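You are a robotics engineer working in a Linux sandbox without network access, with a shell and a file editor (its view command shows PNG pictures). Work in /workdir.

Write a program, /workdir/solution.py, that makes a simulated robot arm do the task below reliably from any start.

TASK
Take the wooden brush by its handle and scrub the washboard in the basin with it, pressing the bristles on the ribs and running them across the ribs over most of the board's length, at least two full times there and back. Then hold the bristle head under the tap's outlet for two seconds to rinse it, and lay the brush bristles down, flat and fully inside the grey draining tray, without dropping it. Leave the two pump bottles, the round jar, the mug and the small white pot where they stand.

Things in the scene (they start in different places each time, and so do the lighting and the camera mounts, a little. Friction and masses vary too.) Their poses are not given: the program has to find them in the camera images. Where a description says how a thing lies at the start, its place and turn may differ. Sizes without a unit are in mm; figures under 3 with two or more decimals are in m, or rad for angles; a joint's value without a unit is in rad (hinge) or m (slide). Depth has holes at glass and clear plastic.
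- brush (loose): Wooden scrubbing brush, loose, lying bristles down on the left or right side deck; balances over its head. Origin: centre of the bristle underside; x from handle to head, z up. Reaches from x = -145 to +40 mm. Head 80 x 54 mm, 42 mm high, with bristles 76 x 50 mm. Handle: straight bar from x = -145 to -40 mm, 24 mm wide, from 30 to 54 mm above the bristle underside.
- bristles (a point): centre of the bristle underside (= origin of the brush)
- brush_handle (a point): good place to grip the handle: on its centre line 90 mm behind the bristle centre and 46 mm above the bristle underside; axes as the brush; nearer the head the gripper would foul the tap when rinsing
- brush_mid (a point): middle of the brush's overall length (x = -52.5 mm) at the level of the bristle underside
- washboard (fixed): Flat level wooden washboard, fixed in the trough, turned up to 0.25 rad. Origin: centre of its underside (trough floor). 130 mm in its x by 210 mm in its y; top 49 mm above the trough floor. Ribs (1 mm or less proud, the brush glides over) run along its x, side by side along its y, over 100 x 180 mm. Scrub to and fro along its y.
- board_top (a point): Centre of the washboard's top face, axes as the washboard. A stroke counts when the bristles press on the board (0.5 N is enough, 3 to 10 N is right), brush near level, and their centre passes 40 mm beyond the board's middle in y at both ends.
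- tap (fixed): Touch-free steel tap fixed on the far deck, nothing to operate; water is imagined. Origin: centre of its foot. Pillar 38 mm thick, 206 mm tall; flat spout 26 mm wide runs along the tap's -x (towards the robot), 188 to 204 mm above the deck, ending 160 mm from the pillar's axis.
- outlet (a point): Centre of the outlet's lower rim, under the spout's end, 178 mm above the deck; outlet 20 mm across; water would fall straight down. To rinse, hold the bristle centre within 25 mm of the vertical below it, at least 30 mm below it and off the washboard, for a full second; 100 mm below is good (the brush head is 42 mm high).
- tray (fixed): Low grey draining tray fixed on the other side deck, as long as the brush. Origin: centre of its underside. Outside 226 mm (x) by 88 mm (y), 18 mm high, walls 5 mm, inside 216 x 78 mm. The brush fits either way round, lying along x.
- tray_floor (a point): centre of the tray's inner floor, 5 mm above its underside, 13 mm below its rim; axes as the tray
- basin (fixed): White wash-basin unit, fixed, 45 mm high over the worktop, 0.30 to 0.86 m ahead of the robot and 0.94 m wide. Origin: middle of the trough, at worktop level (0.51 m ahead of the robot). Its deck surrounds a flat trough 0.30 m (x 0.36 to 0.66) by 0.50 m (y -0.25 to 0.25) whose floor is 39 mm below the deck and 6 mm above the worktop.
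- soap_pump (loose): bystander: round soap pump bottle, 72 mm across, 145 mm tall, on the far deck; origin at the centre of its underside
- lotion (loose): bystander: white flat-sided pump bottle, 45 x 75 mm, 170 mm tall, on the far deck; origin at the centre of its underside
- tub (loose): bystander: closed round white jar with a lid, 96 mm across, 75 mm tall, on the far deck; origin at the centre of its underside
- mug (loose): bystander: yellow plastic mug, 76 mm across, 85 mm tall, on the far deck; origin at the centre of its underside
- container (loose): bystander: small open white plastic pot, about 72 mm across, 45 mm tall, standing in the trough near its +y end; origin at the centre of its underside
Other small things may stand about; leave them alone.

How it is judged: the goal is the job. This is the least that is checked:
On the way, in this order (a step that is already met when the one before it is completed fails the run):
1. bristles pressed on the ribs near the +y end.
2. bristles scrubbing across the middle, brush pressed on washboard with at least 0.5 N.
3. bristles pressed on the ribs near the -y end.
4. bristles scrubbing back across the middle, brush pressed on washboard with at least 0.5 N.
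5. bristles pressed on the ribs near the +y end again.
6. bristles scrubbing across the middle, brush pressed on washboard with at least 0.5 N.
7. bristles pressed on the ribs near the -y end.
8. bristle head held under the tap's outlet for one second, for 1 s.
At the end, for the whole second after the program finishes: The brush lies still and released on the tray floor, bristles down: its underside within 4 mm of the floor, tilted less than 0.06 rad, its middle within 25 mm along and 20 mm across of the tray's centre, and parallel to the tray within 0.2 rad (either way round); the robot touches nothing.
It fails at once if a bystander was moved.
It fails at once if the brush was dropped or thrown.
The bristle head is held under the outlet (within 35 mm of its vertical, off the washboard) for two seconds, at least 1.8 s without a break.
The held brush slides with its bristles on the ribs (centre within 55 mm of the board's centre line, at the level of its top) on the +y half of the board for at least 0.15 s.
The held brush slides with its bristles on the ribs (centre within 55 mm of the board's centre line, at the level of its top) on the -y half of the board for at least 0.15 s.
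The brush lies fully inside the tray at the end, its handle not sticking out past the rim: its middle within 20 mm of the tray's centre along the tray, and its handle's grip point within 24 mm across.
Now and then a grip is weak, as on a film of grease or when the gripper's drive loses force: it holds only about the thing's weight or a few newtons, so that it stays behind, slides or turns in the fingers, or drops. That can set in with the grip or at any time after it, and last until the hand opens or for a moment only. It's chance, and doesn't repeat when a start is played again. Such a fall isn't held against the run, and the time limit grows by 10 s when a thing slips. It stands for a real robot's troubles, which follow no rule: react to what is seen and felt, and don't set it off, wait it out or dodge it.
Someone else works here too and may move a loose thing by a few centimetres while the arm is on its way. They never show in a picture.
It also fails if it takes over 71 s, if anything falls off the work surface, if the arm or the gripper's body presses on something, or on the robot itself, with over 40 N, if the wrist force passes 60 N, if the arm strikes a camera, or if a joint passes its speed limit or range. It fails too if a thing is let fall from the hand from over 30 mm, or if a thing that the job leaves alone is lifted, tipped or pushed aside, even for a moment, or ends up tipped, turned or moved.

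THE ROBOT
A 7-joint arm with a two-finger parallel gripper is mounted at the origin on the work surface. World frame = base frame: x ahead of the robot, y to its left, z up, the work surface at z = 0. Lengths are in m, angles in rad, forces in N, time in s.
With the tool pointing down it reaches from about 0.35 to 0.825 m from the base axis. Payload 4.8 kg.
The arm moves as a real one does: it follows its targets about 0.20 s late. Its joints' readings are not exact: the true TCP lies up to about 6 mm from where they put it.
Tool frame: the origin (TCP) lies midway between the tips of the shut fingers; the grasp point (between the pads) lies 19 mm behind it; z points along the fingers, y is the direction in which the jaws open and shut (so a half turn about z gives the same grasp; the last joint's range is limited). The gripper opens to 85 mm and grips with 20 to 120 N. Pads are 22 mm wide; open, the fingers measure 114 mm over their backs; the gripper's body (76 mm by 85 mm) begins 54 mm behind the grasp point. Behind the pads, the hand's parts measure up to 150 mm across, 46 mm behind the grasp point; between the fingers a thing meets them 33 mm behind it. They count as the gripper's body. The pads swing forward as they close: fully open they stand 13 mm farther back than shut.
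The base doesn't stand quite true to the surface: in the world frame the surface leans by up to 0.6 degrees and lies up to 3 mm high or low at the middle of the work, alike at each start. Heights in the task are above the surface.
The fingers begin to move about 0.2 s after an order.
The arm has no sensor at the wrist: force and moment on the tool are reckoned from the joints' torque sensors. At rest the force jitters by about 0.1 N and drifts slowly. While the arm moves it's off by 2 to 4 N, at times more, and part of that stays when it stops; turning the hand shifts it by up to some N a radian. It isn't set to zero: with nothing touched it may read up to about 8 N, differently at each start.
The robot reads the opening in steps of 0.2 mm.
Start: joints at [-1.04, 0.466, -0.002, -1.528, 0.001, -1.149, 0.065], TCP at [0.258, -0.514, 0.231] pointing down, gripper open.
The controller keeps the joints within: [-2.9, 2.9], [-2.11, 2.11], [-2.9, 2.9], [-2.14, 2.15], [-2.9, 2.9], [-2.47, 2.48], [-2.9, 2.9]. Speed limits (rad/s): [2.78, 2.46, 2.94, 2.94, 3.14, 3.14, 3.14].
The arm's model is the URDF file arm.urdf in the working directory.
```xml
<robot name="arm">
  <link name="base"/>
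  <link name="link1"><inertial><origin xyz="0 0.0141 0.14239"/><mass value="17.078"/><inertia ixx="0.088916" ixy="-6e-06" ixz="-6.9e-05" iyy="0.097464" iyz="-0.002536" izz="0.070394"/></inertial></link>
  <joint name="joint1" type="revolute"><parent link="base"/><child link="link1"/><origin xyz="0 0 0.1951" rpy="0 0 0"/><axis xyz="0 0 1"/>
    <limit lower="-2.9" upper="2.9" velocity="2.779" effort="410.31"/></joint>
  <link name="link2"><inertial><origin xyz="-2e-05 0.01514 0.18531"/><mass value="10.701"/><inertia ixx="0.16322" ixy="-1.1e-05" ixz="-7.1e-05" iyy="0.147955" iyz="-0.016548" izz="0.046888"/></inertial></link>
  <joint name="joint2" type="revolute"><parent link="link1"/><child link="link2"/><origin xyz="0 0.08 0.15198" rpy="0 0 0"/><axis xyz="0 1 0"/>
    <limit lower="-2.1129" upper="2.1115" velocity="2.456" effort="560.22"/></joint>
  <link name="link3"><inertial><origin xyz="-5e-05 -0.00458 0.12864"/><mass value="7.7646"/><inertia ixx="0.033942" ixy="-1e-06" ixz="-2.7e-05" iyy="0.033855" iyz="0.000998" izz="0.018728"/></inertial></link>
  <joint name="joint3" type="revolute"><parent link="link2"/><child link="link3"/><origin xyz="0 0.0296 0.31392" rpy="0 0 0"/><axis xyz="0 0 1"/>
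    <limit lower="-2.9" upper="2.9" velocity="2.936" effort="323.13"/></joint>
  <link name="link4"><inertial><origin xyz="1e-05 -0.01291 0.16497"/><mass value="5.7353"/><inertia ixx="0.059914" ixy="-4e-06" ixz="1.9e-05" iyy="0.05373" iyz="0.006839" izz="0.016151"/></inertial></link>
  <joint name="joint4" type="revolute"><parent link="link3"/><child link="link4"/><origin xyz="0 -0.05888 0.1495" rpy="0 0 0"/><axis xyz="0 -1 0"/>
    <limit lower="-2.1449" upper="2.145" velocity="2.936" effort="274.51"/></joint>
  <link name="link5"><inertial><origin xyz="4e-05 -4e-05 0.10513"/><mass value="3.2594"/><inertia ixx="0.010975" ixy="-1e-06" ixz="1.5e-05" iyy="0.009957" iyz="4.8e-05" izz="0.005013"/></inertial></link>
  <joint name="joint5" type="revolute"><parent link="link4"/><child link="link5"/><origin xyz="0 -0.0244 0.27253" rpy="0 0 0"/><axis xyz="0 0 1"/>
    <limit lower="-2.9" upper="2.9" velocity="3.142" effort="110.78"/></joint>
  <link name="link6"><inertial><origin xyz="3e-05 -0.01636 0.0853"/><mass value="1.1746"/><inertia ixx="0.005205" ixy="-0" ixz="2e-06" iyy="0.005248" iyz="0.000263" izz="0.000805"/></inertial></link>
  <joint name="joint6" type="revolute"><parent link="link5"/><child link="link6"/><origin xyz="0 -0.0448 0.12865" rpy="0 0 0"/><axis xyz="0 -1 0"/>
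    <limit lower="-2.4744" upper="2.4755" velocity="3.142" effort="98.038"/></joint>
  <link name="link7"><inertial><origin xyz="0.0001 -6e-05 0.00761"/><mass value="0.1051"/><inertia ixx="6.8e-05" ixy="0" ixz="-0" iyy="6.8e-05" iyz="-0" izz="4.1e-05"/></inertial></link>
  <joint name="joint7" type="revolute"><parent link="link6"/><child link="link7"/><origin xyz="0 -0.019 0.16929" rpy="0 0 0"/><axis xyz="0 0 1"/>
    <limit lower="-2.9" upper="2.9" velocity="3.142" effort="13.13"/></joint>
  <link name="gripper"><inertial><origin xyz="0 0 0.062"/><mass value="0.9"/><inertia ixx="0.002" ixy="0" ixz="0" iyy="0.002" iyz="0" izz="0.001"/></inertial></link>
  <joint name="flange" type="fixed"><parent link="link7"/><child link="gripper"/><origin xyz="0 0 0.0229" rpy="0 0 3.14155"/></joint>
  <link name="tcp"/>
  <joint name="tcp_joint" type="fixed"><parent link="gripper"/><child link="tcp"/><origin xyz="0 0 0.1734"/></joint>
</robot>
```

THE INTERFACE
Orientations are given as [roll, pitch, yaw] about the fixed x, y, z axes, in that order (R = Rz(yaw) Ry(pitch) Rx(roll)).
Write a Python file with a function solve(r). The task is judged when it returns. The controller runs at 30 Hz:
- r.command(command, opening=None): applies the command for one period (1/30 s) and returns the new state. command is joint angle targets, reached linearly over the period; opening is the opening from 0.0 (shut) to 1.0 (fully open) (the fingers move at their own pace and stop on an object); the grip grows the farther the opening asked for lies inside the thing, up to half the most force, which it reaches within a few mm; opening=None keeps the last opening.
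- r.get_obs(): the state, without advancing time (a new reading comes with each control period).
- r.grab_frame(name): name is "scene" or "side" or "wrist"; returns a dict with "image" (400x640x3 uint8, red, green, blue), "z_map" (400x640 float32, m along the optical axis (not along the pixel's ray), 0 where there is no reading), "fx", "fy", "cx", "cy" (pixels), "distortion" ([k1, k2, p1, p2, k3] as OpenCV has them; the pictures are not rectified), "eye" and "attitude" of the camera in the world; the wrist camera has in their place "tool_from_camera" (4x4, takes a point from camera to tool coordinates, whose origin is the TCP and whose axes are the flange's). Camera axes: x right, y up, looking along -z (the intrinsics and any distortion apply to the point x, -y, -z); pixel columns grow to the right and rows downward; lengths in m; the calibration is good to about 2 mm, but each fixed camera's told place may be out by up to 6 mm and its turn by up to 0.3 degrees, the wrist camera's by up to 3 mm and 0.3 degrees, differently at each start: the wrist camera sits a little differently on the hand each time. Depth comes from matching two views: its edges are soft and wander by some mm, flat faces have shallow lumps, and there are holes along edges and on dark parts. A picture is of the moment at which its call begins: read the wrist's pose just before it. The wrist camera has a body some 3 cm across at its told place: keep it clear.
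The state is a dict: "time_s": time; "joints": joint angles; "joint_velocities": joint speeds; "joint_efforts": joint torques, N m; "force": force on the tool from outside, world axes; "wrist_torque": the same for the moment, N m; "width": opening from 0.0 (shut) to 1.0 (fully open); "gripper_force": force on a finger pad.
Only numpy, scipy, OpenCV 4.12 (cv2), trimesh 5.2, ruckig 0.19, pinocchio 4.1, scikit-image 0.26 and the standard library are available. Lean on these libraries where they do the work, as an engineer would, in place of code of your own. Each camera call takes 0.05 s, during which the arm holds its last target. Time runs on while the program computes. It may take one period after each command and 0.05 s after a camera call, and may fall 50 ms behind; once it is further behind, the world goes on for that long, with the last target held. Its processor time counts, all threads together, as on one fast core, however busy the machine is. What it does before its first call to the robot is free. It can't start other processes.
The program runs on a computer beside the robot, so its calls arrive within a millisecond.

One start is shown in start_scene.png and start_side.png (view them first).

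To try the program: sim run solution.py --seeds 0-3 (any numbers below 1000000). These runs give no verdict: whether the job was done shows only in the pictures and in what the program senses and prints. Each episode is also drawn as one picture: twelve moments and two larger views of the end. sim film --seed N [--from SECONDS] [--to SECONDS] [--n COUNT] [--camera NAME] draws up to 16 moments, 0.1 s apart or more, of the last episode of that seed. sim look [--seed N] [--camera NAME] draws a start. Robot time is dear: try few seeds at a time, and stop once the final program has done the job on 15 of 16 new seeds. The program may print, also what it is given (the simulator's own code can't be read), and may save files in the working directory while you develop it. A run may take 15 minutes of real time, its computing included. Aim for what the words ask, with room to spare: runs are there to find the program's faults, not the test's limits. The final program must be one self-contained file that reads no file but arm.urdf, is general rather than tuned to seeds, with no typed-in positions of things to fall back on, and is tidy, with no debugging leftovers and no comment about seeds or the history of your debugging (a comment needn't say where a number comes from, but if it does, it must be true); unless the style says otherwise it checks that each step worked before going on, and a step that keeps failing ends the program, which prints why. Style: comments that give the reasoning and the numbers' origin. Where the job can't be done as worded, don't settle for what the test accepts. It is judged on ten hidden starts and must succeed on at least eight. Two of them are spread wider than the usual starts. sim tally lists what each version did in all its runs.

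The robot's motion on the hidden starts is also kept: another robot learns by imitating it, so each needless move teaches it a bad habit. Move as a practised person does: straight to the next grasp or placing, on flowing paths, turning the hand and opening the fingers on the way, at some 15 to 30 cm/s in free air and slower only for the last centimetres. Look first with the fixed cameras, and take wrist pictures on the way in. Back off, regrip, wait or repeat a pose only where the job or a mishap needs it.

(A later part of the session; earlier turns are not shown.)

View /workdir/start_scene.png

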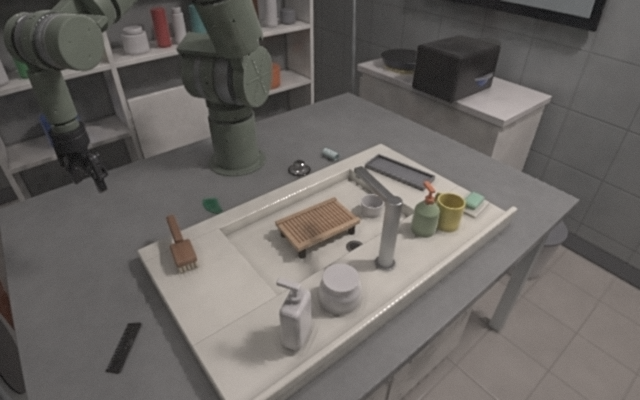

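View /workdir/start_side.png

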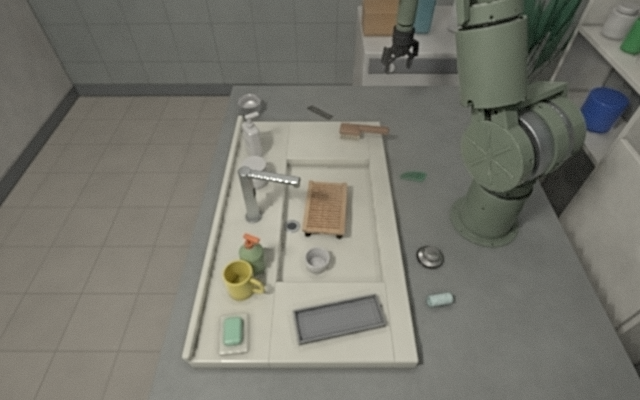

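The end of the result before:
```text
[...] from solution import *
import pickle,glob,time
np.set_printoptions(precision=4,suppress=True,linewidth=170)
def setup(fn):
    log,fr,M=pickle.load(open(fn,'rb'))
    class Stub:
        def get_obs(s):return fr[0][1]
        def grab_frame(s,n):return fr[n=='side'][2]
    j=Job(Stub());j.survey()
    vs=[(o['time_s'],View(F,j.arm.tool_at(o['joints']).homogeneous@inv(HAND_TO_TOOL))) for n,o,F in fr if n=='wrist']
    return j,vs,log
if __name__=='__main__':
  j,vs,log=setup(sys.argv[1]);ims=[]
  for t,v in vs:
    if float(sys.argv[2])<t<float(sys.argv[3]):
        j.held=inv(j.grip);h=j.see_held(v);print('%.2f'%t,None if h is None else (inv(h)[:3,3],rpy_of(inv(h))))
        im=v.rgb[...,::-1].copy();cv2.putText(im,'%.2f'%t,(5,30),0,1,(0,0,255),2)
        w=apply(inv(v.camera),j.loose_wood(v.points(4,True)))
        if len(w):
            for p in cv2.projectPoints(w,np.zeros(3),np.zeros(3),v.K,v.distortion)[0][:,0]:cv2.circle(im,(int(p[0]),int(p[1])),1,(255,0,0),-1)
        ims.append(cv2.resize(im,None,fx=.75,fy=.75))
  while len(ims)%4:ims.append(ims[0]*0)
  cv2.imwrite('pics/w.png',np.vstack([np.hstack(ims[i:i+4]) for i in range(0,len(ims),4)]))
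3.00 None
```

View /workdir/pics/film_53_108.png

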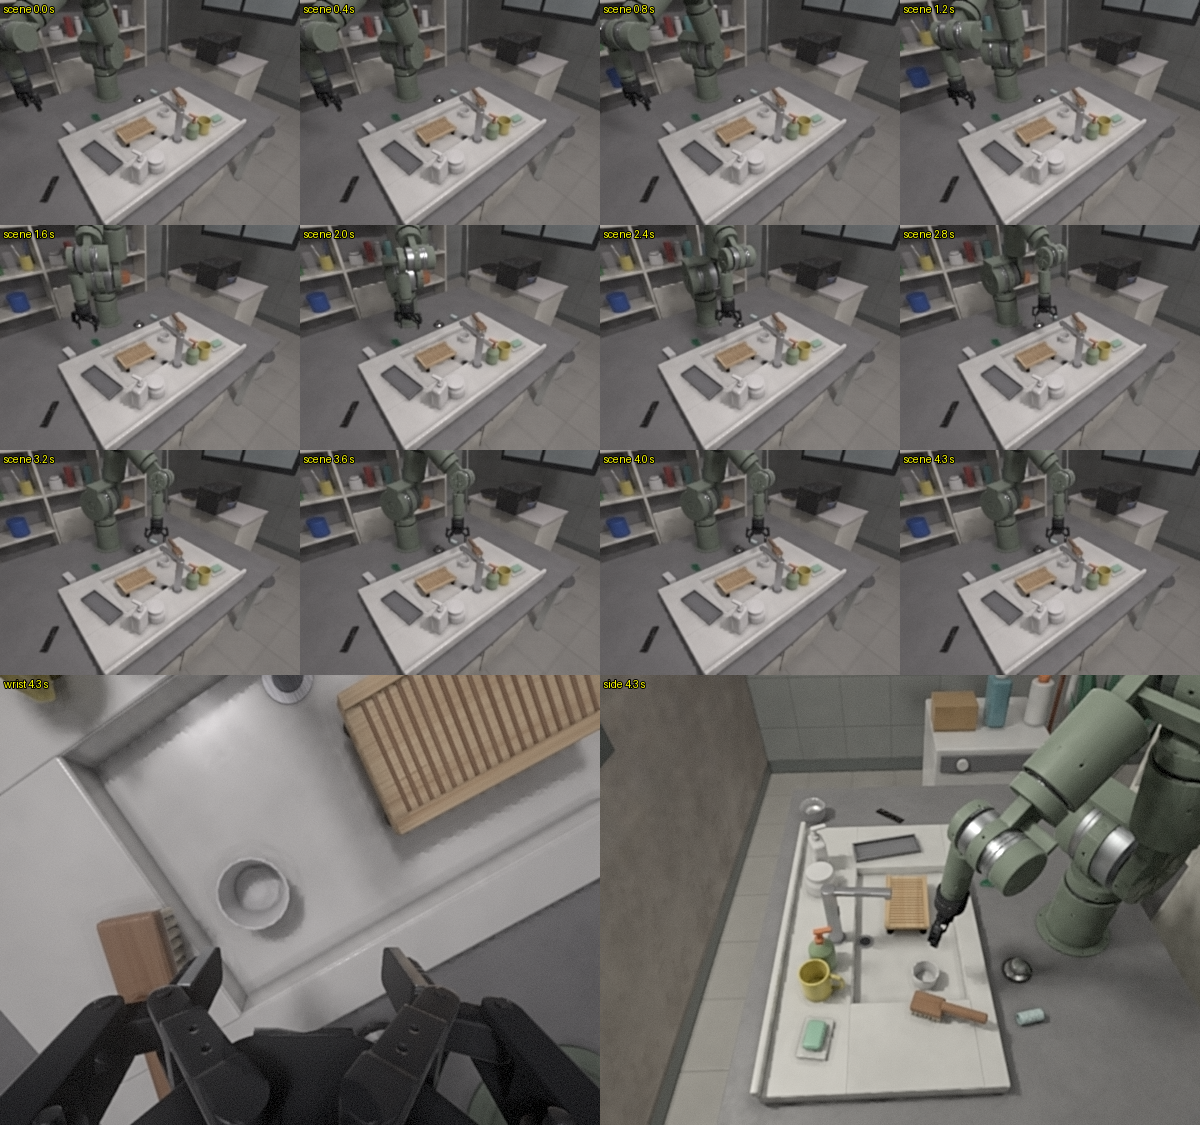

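```bash
cd /workdir; cat > dev/t10.py <<'E'
import sys;sys.path.insert(0,'dev')
from t5 import *
import os
for fn in sorted(glob.glob('data/run_*.pkl'),key=os.path.getmtime)[-int(sys.argv[1]):]:
    try:j,vs,log=setup(fn)
    except Exception as e:print(fn,e);continue
    tg=next((o['time_s'] for q,op,o in log if op is not None and op<.1),99)
    out=[]
    for t,v in vs:
        if t<tg:
            b=j.brush_in_wrist_view(v,j.brush,.07)
            if b is None:out.append('%.1f None'%t);continue
            d=inv(j.brush)@b;out.append('%.1f %s %s'%(t,(d[:3,3]*1000).round(),rpy_of(d).round(2)));j.brush=b
    print(fn[-12:],' | '.join(out))
E
python dev/t10.py 36
```

```text
15229809.pkl 0.6 [ 8.  1. -0.] [ 0.   -0.    0.02] | 1.3 [-16.  17.   0.] [ 0.  0. -0.] | 1.9 [1. 1. 1.] [ 0.   -0.    0.01]
15232915.pkl 0.8 [ 8. -6.  1.] [ 0.   -0.    0.03] | 1.4 [19. -7.  1.] [ 0.    0.   -0.01] | 2.0 [ 0.  1. -0.] [ 0. -0.  0.]
15563497.pkl 0.8 [ 7. -6.  1.] [ 0.   -0.    0.02] | 1.4 [21. -8.  0.] [ 0.    0.   -0.02] | 2.1 [ 1. -1. -1.] [ 0.   -0.    0.01]
15566305.pkl 0.6 [ 8.  1. -0.] [ 0.   -0.    0.02] | 1.3 [-16.  18.   1.] [ 0. -0.  0.] | 1.9 [-1. -0.  1.] [ 0.  0. -0.]
15655683.pkl 3.0 [0. 9. 1.] [ 0.   -0.    0.01] | 3.8 [ 2.  1. -1.] [ 0. -0.  0.] | 4.3 [-1.  0. -0.] [ 0. -0.  0.]
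15890284.pkl 2.9 [4. 1. 2.] [ 0.    0.   -0.01] | 3.6 [-1.  3.  0.] [ 0.   -0.    0.01] | 4.2 [-0. -0.  0.] [ 0.   -0.    0.04]
15901084.pkl 3.3 [-1. -2.  3.] [ 0.    0.   -0.01] | 4.0 [ 0.  1. -1.] [ 0. -0.  0.] | 4.6 [ 0. -0. -0.] [ 0.  0. -0.]
15907092.pkl 2.9 [ 8. 10.  4.] [ 0.  0. -0.] | 3.6 [ 8. 15. -1.] [ 0.   -0.    0.01] | 4.2 [-2. -0. -0.] [ 0.   -0.    0.03]
16036677.pkl 3.2 [ 3. -4. -3.] [ 0.    0.   -0.02] | 3.9 [-0.  1. -1.] [ 0.   -0.    0.01] | 4.5 [ 0. -0. -0.] [ 0.    0.   -0.05]
16051631.pkl 0.7 [10.  2. -2.] [ 0.  -0.   0.1] | 1.4 [ 1. -1.  1.] [ 0.    0.   -0.02] | 2.0 [0. 1. 1.] [ 0. -0.  0.]
16056516.pkl 1.2 [ 7. -9.  4.] [ 0.    0.   -0.01] | 2.0 [-17.  -5.   1.] [ 0. -0.  0.] | 2.5 [0. 0. 0.] [ 0.    0.   -0.01]
16058126.pkl 2.9 [2. 1. 2.] [ 0.    0.   -0.01] | 3.6 [0. 3. 0.] [ 0.   -0.    0.02] | 4.2 [-0.  1.  0.] [ 0.  0. -0.]
16140407.pkl 3.2 [ 3. -4. -3.] [ 0.    0.   -0.02] | 3.8 [-1.  2. -1.] [ 0.   -0.    0.01] | 4.5 [ 0.  0. -0.] [ 0. -0.  0.]
16145500.pkl 1.1 [ 2. -3.  2.] [ 0.    0.   -0.01] | 1.8 [-15.  16.  -1.] [ 0.    0.   -0.02] | 2.4 [-0. -0.  0.] [ 0.   -0.    0.01]
16146206.pkl 3.0 [13. 30.  8.] [ 0.   -0.    0.01] | 3.7 [-1.  2. -2.] [ 0.   -0.    0.01] | 4.3 [ 1.  0. -0.] [ 0. -0.  0.]
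16146364.pkl 1.1 [12. -8.  0.] [ 0. -0.  0.] | 1.8 [ 4. -2. -0.] [ 0. -0.  0.] | 2.4 [0. 0. 0.] [ 0.    0.   -0.01]
16148812.pkl 3.2 [10.  6. -0.] [ 0.   -0.    0.02] | 3.9 [-1.  2. -1.] [ 0. -0.  0.] | 4.5 [-0.  0. -0.] [ 0.   -0.    0.06]
16169038.pkl 1.1 [ 7. -6.  3.] [ 0.    0.   -0.07] | 1.8 [-25. -15.  -1.] [ 0. -0.  0.] | 2.4 [-0.  1. -0.] [ 0.   -0.    0.02]
16172749.pkl 3.3 [1. 1. 3.] [ 0. -0.  0.] | 4.0 [-1.  2. -2.] [ 0. -0.  0.] | 4.6 [-1.  1. -1.] [ 0.   -0.    0.02]
16241068.pkl 3.3 [-6. -1.  0.] [ 0.    0.   -0.01] | 4.0 [-0.  2. -0.] [ 0.   -0.    0.01] | 4.6 [-1.  0. -0.] [ 0. -0.  0.]
16250338.pkl 3.2 [ 3. -4. -3.] [ 0.    0.   -0.01] | 3.9 [-0.  1. -1.] [ 0. -0.  0.] | 4.5 [-0.  0. -1.] [ 0.   -0.    0.01]
16254236.pkl 3.1 [-2.  5.  3.] [ 0. -0.  0.] | 3.8 [ 1.  3. -2.] [ 0.   -0.    0.02] | 4.4 [-0. -1. -1.] [ 0.    0.   -0.03]
16385322.pkl 3.3 [-6. -1.  1.] [ 0.    0.   -0.01] | 3.9 [-1.  1. -1.] [ 0. -0.  0.] | 4.6 [ 0.  0. -0.] [ 0.  0. -0.]
16403217.pkl 3.1 [-1.  5.  3.] [ 0.   -0.    0.01] | 3.8 [ 1.  2. -2.] [ 0.  0. -0.] | 4.4 [-1. -1. -1.] [ 0.  0. -0.]
16421178.pkl 3.2 [ 3. -5. -3.] [ 0.    0.   -0.02] | 3.9 [-0.  2. -1.] [ 0.   -0.    0.01] | 4.5 [ 0. -3. -0.] [ 0.    0.   -0.04]
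16567259.pkl 3.3 [-6. -1.  1.] [ 0.    0.   -0.01] | 4.0 [-1.  2. -1.] [ 0.   -0.    0.01] | 4.6 [-1. -1. -0.] [ 0.   -0.    0.04]
16784352.pkl 3.0 [-22.   9.  -2.] [ 0.   -0.    2.72]
```

```bash
cd /workdir; PYTHONPATH=dev python - <<'E'
from ed import Ed
with Ed() as e:
    e.between('''    def brush_in_wrist_view(self, view, expected, reach):''','''        if brush is not None and tilt(brush) < 0.05:''','''    def brush_in_wrist_view(self, view, reach=0.07, max_turn=0.5):
        """The lying brush, if it is seen within reach and max_turn of where it last was.

        Half hidden by a finger it can fit end for end, which the limit on the turn rules out.
        """
        def likely(brush):
            return np.linalg.norm(pin.log3(self.brush[:3, :3].T @ brush[:3, :3])) <= max_turn

        wood = self.loose_wood(view.points(2, wood_only=True))
        near = brush_distance(apply(inv(self.brush), wood)) < reach
        wood = largest_cluster(wood[near & (wood[:, 2] < DECK_Z + OUTLET_H - 0.03)])
        guesses = filter(likely, chain([self.brush], brush_guesses(wood)))
        brush = fit_brush(wood, guesses, range(6), 0.0015)
        if brush is None or not likely(brush):
            return None
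''')
    e.rep('''        if brush is not None and tilt(brush) < 0.05:            # it lies flat; the rest is noise''','''        if tilt(brush) < 0.05:                  # it lies flat; the rest is noise''')
    e.rep('''            brush = self.brush_in_wrist_view(arm.look(), self.brush, 0.07)
            if brush is not None:
                self.brush = brush
                hand''','''            brush = self.brush_in_wrist_view(arm.look())
            if brush is not None:
                self.brush = brush
                hand''')
    e.rep('''self.brush_in_wrist_view(view, self.brush, 0.07), refine''','''self.brush_in_wrist_view(view), refine''')
    e.rep('''self.brush_in_wrist_view(arm.look(), self.brush, 0.07)''','''self.brush_in_wrist_view(arm.look())''')
    e.rep('''self.brush_in_wrist_view(arm.look(), self.brush, 0.3)''','''self.brush_in_wrist_view(arm.look(), reach=0.3, max_turn=np.pi)''')
E
sed -i 's/j.brush_in_wrist_view(v,j.brush,.07)/j.brush_in_wrist_view(v)/' dev/t10.py; python dev/t10.py 36 | tail -8; grep -n brush_in_wrist_view solution.py
```

```text
16241068.pkl 3.3 [-6. -1.  0.] [ 0.    0.   -0.01] | 4.0 [-0.  2. -0.] [ 0.   -0.    0.01] | 4.6 [-1.  0. -0.] [ 0. -0.  0.]
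16250338.pkl 3.2 [ 3. -4. -3.] [ 0.    0.   -0.01] | 3.9 [-0.  1. -1.] [ 0. -0.  0.] | 4.5 [-0.  0. -1.] [ 0.   -0.    0.01]
16254236.pkl 3.1 [-2.  5.  3.] [ 0. -0.  0.] | 3.8 [ 1.  3. -2.] [ 0.   -0.    0.02] | 4.4 [-0. -1. -1.] [ 0.    0.   -0.03]
16385322.pkl 3.3 [-6. -1.  1.] [ 0.    0.   -0.01] | 3.9 [-1.  1. -1.] [ 0. -0.  0.] | 4.6 [ 0.  0. -0.] [ 0.  0. -0.]
16403217.pkl 3.1 [-1.  5.  3.] [ 0.   -0.    0.01] | 3.8 [ 1.  2. -2.] [ 0.  0. -0.] | 4.4 [-1. -1. -1.] [ 0.  0. -0.]
16421178.pkl 3.2 [ 3. -5. -3.] [ 0.    0.   -0.02] | 3.9 [-0.  2. -1.] [ 0.   -0.    0.01] | 4.5 [ 0. -3. -0.] [ 0.    0.   -0.04]
16567259.pkl 3.3 [-6. -1.  1.] [ 0.    0.   -0.01] | 4.0 [-1.  2. -1.] [ 0.   -0.    0.01] | 4.6 [-1. -1. -0.] [ 0.   -0.    0.04]
16784352.pkl 3.0 None
685:    def brush_in_wrist_view(self, view, reach=0.07, max_turn=0.5):
886:            brush = self.brush_in_wrist_view(arm.look())
1051:        brush, tray = self.brush_in_wrist_view(view), refine_tray(view, self.tray)
1084:                brush = self.brush_in_wrist_view(arm.look())
1156:        brush = self.brush_in_wrist_view(arm.look(), reach=0.3, max_turn=np.pi)
```

```bash
cd /workdir; awk 'length>100{print FILENAME": "FNR": "length}' solution.py; sim run solution.py --seeds 108; sim run solution.py --seeds 200-203
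```

```text
seed 108: ran (23.45 s, 0.2 s of it while the program computed)
  peaks (forces smoothed over 0.04 s; joint_speed as a share of its limit): {'wrist_N': 9.14, 'joint_speed': 0.36}; upsets: ['brush was moved 27 mm at 3.0 s']
  printed:
    Done: the board is scrubbed, and the rinsed brush lies in the tray
seed 108 drawn, picture: /workdir/pics/film_55_108.png
1 run
seed 200: ran (23.71 s, 0.23 s of it while the program computed)
  peaks (forces smoothed over 0.04 s; joint_speed as a share of its limit): {'wrist_N': 8.29, 'joint_speed': 0.26}
  printed:
    Done: the board is scrubbed, and the rinsed brush lies in the tray
seed 201: ran (23.34 s, 0.21 s of it while the program computed)
  peaks (forces smoothed over 0.04 s; joint_speed as a share of its limit): {'wrist_N': 8.26, 'joint_speed': 0.25}
  printed:
    Done: the board is scrubbed, and the rinsed brush lies in the tray
seed 202: ran (23.48 s, 0.2 s of it while the program computed)
  peaks (forces smoothed over 0.04 s; joint_speed as a share of its limit): {'wrist_N': 7.76, 'joint_speed': 0.39}
  printed:
    Done: the board is scrubbed, and the rinsed brush lies in the tray
seed 203: ran (23.16 s, 0.23 s of it while the program computed)
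  peaks (forces smoothed over 0.04 s; joint_speed as a share of its limit): {'wrist_N': 6.93, 'joint_speed': 0.36}; upsets: ['brush was moved 23 mm at 3.5 s']
  printed:
    Done: the board is scrubbed, and the rinsed brush lies in the tray
seed 200 drawn, picture: /workdir/pics/film_59_200.png
seed 201 drawn, picture: /workdir/pics/film_59_201.png
seed 202 drawn, picture: /workdir/pics/film_59_202.png
seed 203 drawn, picture: /workdir/pics/film_59_203.png
4 run
```

```bash
cd /workdir; sim run solution.py --seeds 204-207; python dev/ends.py 200 201 202 203 204 205 206 207
```

View /workdir/pics/ends.png

```text
seed 204: ran (25.92 s, 0.23 s of it while the program computed)
  peaks (forces smoothed over 0.04 s; joint_speed as a share of its limit): {'wrist_N': 19.57, 'joint_speed': 0.25}
  printed:
    5.6 s: the grip gave way
    Done: the board is scrubbed, and the rinsed brush lies in the tray
seed 205: ran (23.69 s, 0.24 s of it while the program computed)
  peaks (forces smoothed over 0.04 s; joint_speed as a share of its limit): {'wrist_N': 8.23, 'joint_speed': 0.34}; upsets: ['brush was moved 21 mm at 3.5 s']
  printed:
    Done: the board is scrubbed, and the rinsed brush lies in the tray
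seed 206: ran (25.42 s, 0.2 s of it while the program computed)
  peaks (forces smoothed over 0.04 s; joint_speed as a share of its limit): {'wrist_N': 21.23, 'joint_speed': 0.25}; upsets: ['brush was moved 22 mm at 3.5 s']
  printed:
    Done: the board is scrubbed, and the rinsed brush lies in the tray
seed 207: ran (23.15 s, 0.22 s of it while the program computed)
  peaks (forces smoothed over 0.04 s; joint_speed as a share of its limit): {'wrist_N': 8.08, 'joint_speed': 0.27}; upsets: ['brush was moved 16 mm at 3.2 s']
  printed:
    Done: the board is scrubbed, and the rinsed brush lies in the tray
seed 204 drawn, picture: /workdir/pics/film_63_204.png
seed 205 drawn, picture: /workdir/pics/film_63_205.png
seed 206 drawn, picture: /workdir/pics/film_63_206.png
seed 207 drawn, picture: /workdir/pics/film_63_207.png
4 run
```

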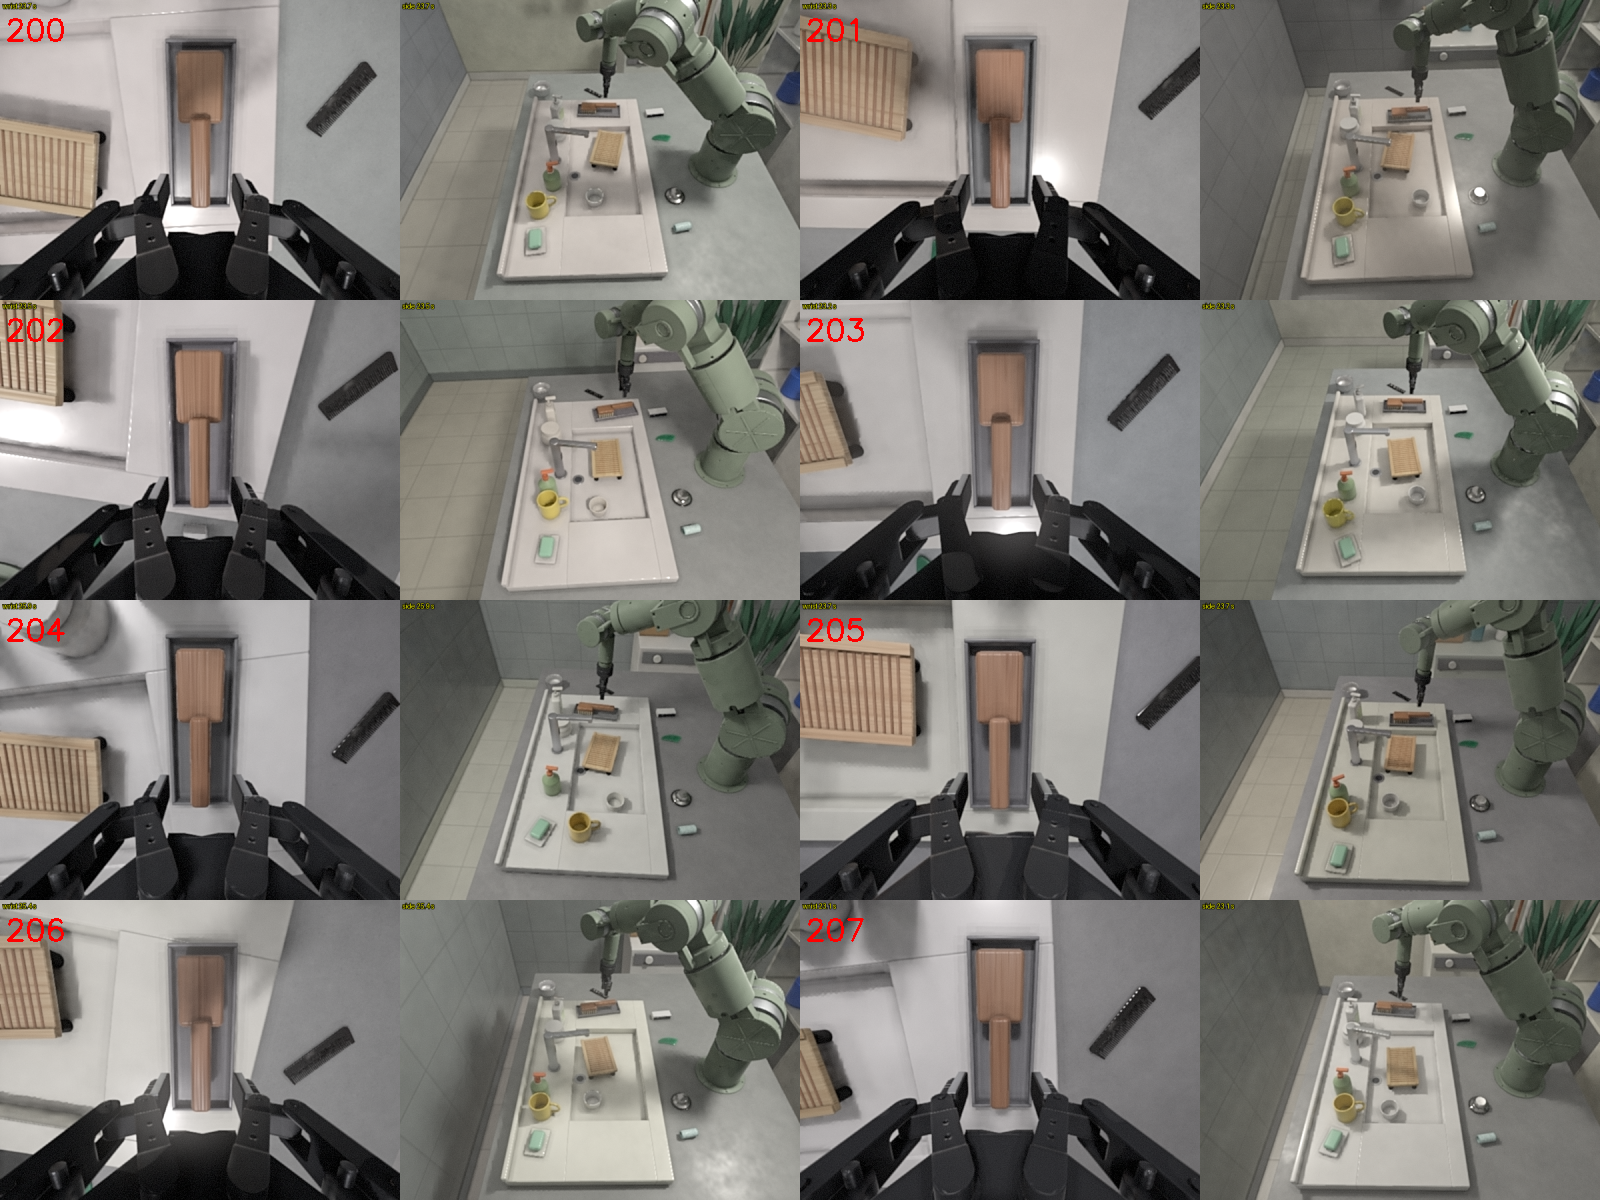

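```bash
cd /workdir; sim tally | tail -2; cat solution.py dev/wrap.py > dev/run.py; sim run dev/run.py --seeds 206; cat dev/a6.py
```

```text
version 25, dev/run.py: 1 runs, on seeds 108; peak wrist force 1 N, highest fall 0 mm, largest shift of a thing to be left alone 0 mm
version 26, solution.py as it stands: 9 runs, on seeds 108,200-207; peak wrist force 21 N, highest fall 0 mm, largest shift of a thing to be left alone 0 mm
seed 206: ran (23.15 s, 0.2 s of it while the program computed)
  peaks (forces smoothed over 0.04 s; joint_speed as a share of its limit): {'wrist_N': 11.53, 'joint_speed': 0.25}; upsets: ['brush was moved 22 mm at 3.5 s']
  printed:
    DONE 21.8
    fixed brush [0.4838 0.3603 0.0489] 0.29 tray [ 0.55   -0.382   0.0511] 0.19 board [ 0.548  -0.068   0.0572] outlet [ 0.5939 -0.0268]
    brush [0.4775 0.3858 0.047 ] [ 0.    -0.     0.285] lean -0.12
    board z 0.0549
    release: brush in tray frame [-0.0007 -0.002   0.    ]
    tray [ 0.5555 -0.3863  0.0469] 0.19  final [ 0.0032 -0.0001 -0.0002] [ 0.     -0.      0.0162] True
    5.5:-0.125 6.2:-0.123 6.9:-0.123 14.1:-0.078 15.2:-0.077 15.5:-0.075 15.8:-0.076 16.2:-0.076 16.6:-0.077 16.9:-0.079 17.2:-0.079 18.4:-0.079 18.7:-0.075
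    /workdir/data/run_17016580.pkl
    felt while stroking: pct [ 0.1  1.5  6.5  9.5 10.8] in 3-10: 0.90 strokes 3.9
seed 206 drawn, picture: /workdir/pics/film_64_206.png
1 run
import pickle,sys,numpy as np,pinocchio as pin,cv2
from plot import plot
m=pin.buildModelFromUrdf('arm.urdf');d=m.createData();f=m.getFrameId('tcp');ims=[]
def z(q):
    pin.framesForwardKinematics(m,d,q);T=d.oMf[f].homogeneous;return (T@[.12,0,.04,1])[:3]
for fn in sys.argv[1:]:
    log,fr,M=pickle.load(open(fn,'rb'))
    g=lambda k:np.array([l[2][k] for l in log]);t=g('time_s');C=np.array([l[0] for l in log]);Q=g('joints')
    a=[x[2] for x in M if x[0]=='stroke'][0]-45;b=[x[2] for x in M if x[0]=='/stroke'][-1]+30;k=slice(a,b)
    Z=np.array([z(q) for q in Q]);Zc=np.array([z(q) for q in C]);ZZ=np.c_[Z[:,2],Zc[:,2]][k]*1e3
    Cd=np.stack([np.interp(t-.19,t,C[:,j]) for j in range(7)],1)
    plot(t[k],[('z meas, cmd, y/20',np.c_[ZZ.clip(0,ZZ.min()+9),(Z[k,1]-Z[k,1].min())*50+ZZ.min()]),('Fz, -My/.14',np.c_[g('force')[k,2],-g('wrist_torque')[k,1]/.14]),('err j2 j4 j6 j5',(Q-Cd)[k][:,[1,3,5,4]].clip(-.015,.015))],'pics/a.png',H=230);ims.append(cv2.imread('pics/a.png'))
cv2.imwrite('pics/a.png',np.vstack(ims))
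```

View /workdir/pics/film_63_206.png

```bash
cd /workdir; python dev/a6.py data/run_17016580.pkl; sim film --seed 204 --from 5 --to 9.5 --n 16 --camera side
```

View /workdir/pics/a.png

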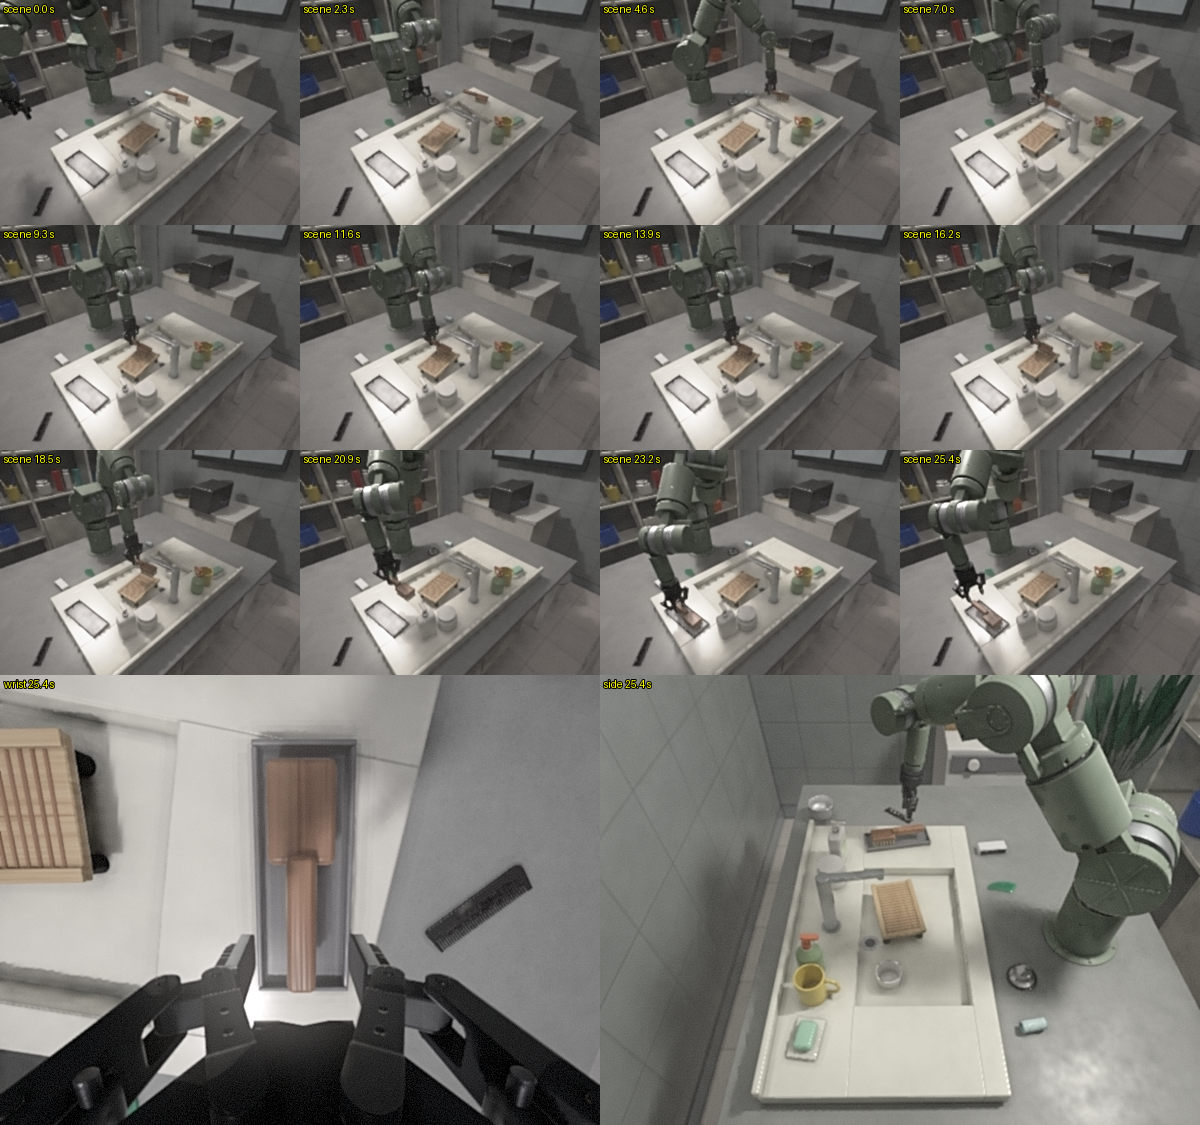

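```text
picture: /workdir/pics/part_4_204.png
```

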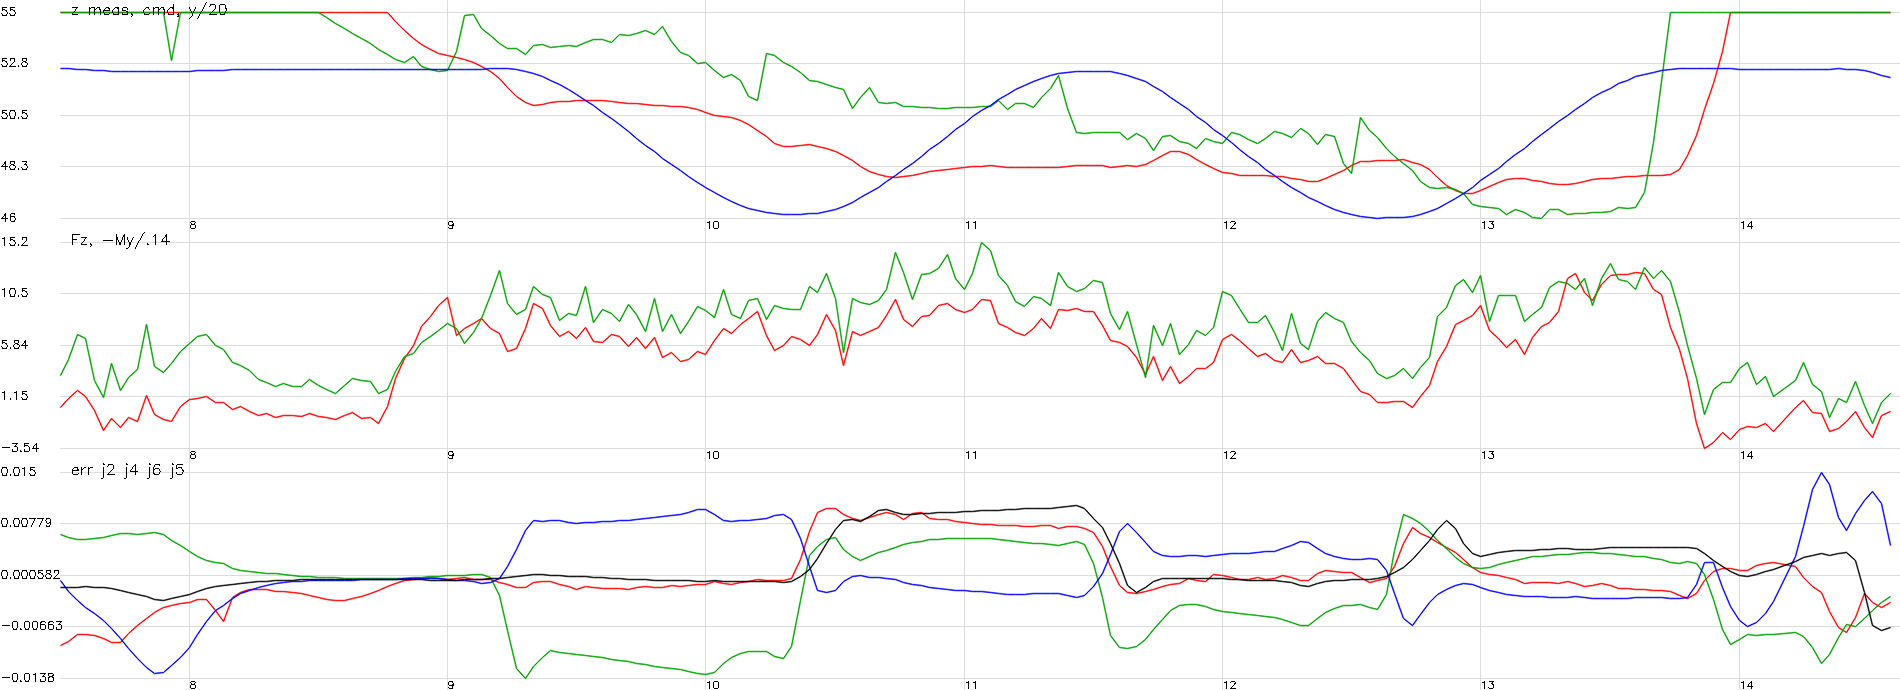

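View /workdir/pics/part_4_204.png

```bash
cd /workdir; sim run solution.py --seeds 208-211
```

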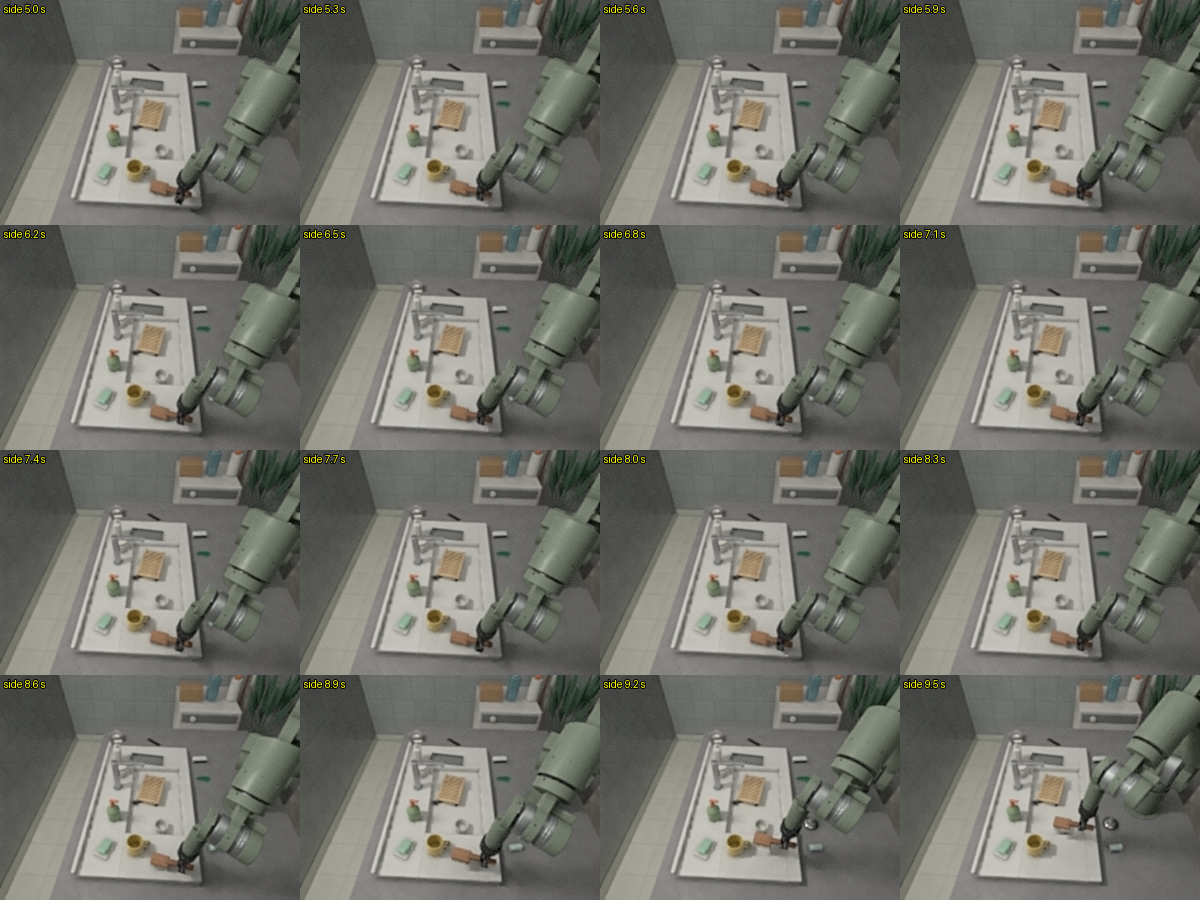

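```text
seed 208: ran (23.08 s, 0.22 s of it while the program computed)
  peaks (forces smoothed over 0.04 s; joint_speed as a share of its limit): {'wrist_N': 8.62, 'joint_speed': 0.25}
  printed:
    Done: the board is scrubbed, and the rinsed brush lies in the tray
seed 209: ran (23.6 s, 0.2 s of it while the program computed)
  peaks (forces smoothed over 0.04 s; joint_speed as a share of its limit): {'wrist_N': 14.94, 'joint_speed': 0.26}
  printed:
    Done: the board is scrubbed, and the rinsed brush lies in the tray
seed 210: ran (21.77 s, 0.21 s of it while the program computed)
  peaks (forces smoothed over 0.04 s; joint_speed as a share of its limit): {'wrist_N': 8.61, 'joint_speed': 0.26}; upsets: ['brush was moved 23 mm at 1.3 s']
  printed:
    Done: the board is scrubbed, and the rinsed brush lies in the tray
seed 211: ran (25.05 s, 0.22 s of it while the program computed)
  peaks (forces smoothed over 0.04 s; joint_speed as a share of its limit): {'wrist_N': 8.74, 'joint_speed': 0.24}; upsets: ['brush was moved 22 mm at 3.3 s']
  printed:
    Done: the board is scrubbed, and the rinsed brush lies in the tray
seed 208 drawn, picture: /workdir/pics/film_68_208.png
seed 209 drawn, picture: /workdir/pics/film_68_209.png
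seed 210 drawn, picture: /workdir/pics/film_68_210.png
seed 211 drawn, picture: /workdir/pics/film_68_211.png
4 run
```

```bash
cd /workdir; sim run solution.py --seeds 212-215; python dev/ends.py 208 209 210 211 212 213 214 215; sim tally | tail -3
```

View /workdir/pics/ends.png

```text
seed 212: ran (21.23 s, 0.18 s of it while the program computed)
  peaks (forces smoothed over 0.04 s; joint_speed as a share of its limit): {'wrist_N': 11.49, 'joint_speed': 0.23}
  printed:
    Done: the board is scrubbed, and the rinsed brush lies in the tray
seed 213: ran (23.93 s, 0.2 s of it while the program computed)
  peaks (forces smoothed over 0.04 s; joint_speed as a share of its limit): {'wrist_N': 18.43, 'joint_speed': 0.32}
  printed:
    Done: the board is scrubbed, and the rinsed brush lies in the tray
seed 214: ran (22.93 s, 0.22 s of it while the program computed)
  peaks (forces smoothed over 0.04 s; joint_speed as a share of its limit): {'wrist_N': 15.44, 'joint_speed': 0.26}; upsets: ['brush was moved 24 mm at 3.4 s']
  printed:
    Done: the board is scrubbed, and the rinsed brush lies in the tray
seed 215: ran (23.21 s, 0.23 s of it while the program computed)
  peaks (forces smoothed over 0.04 s; joint_speed as a share of its limit): {'wrist_N': 7.54, 'joint_speed': 0.24}; upsets: ['brush was moved 25 mm at 3.3 s']
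  printed:
    Done: the board is scrubbed, and the rinsed brush lies in the tray
seed 212 drawn, picture: /workdir/pics/film_72_212.png
seed 213 drawn, picture: /workdir/pics/film_72_213.png
seed 214 drawn, picture: /workdir/pics/film_72_214.png
seed 215 drawn, picture: /workdir/pics/film_72_215.png
4 run
version 25, dev/run.py: 1 runs, on seeds 108; peak wrist force 1 N, highest fall 0 mm, largest shift of a thing to be left alone 0 mm
version 26, solution.py as it stands: 17 runs, on seeds 108,200-215; peak wrist force 21 N, highest fall 0 mm, largest shift of a thing to be left alone 0 mm
version 27, dev/run.py: 1 runs, on seeds 206; peak wrist force 12 N, highest fall 0 mm, largest shift of a thing to be left alone 0 mm
```

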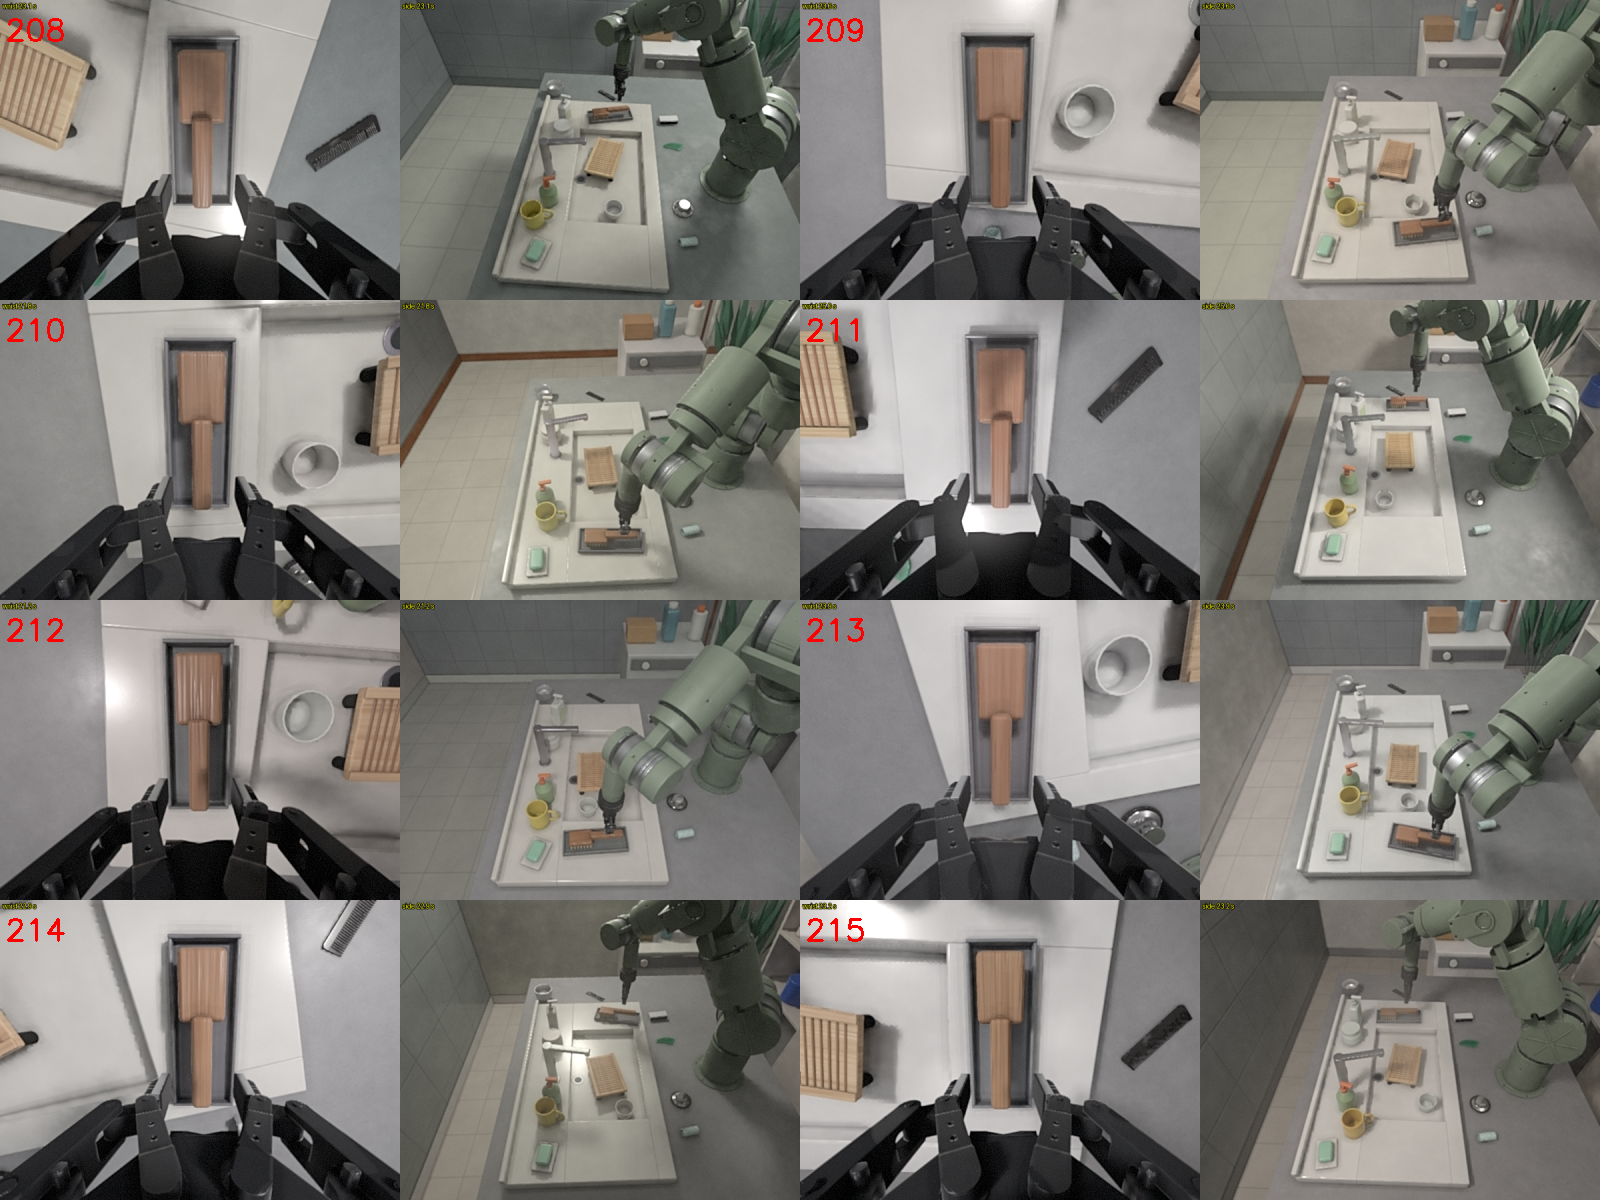

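```bash
cd /workdir; sim film --seed 211 --from 8.5 --to 20.5 --n 16 --camera side; rm -rf __pycache__; ls pics/part_*211*
```

View /workdir/pics/part_5_211.png

```text
picture: /workdir/pics/part_5_211.png
pics/part_5_211.png
```

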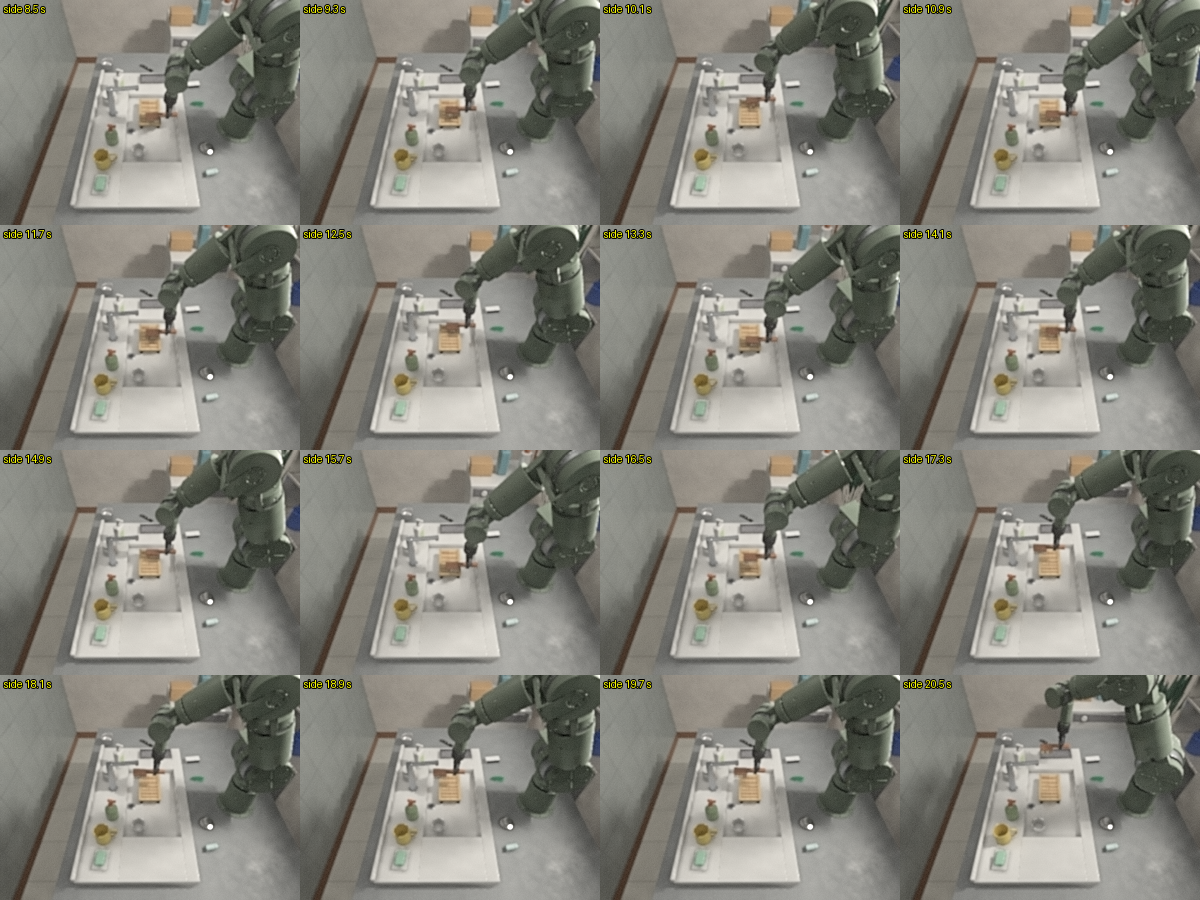

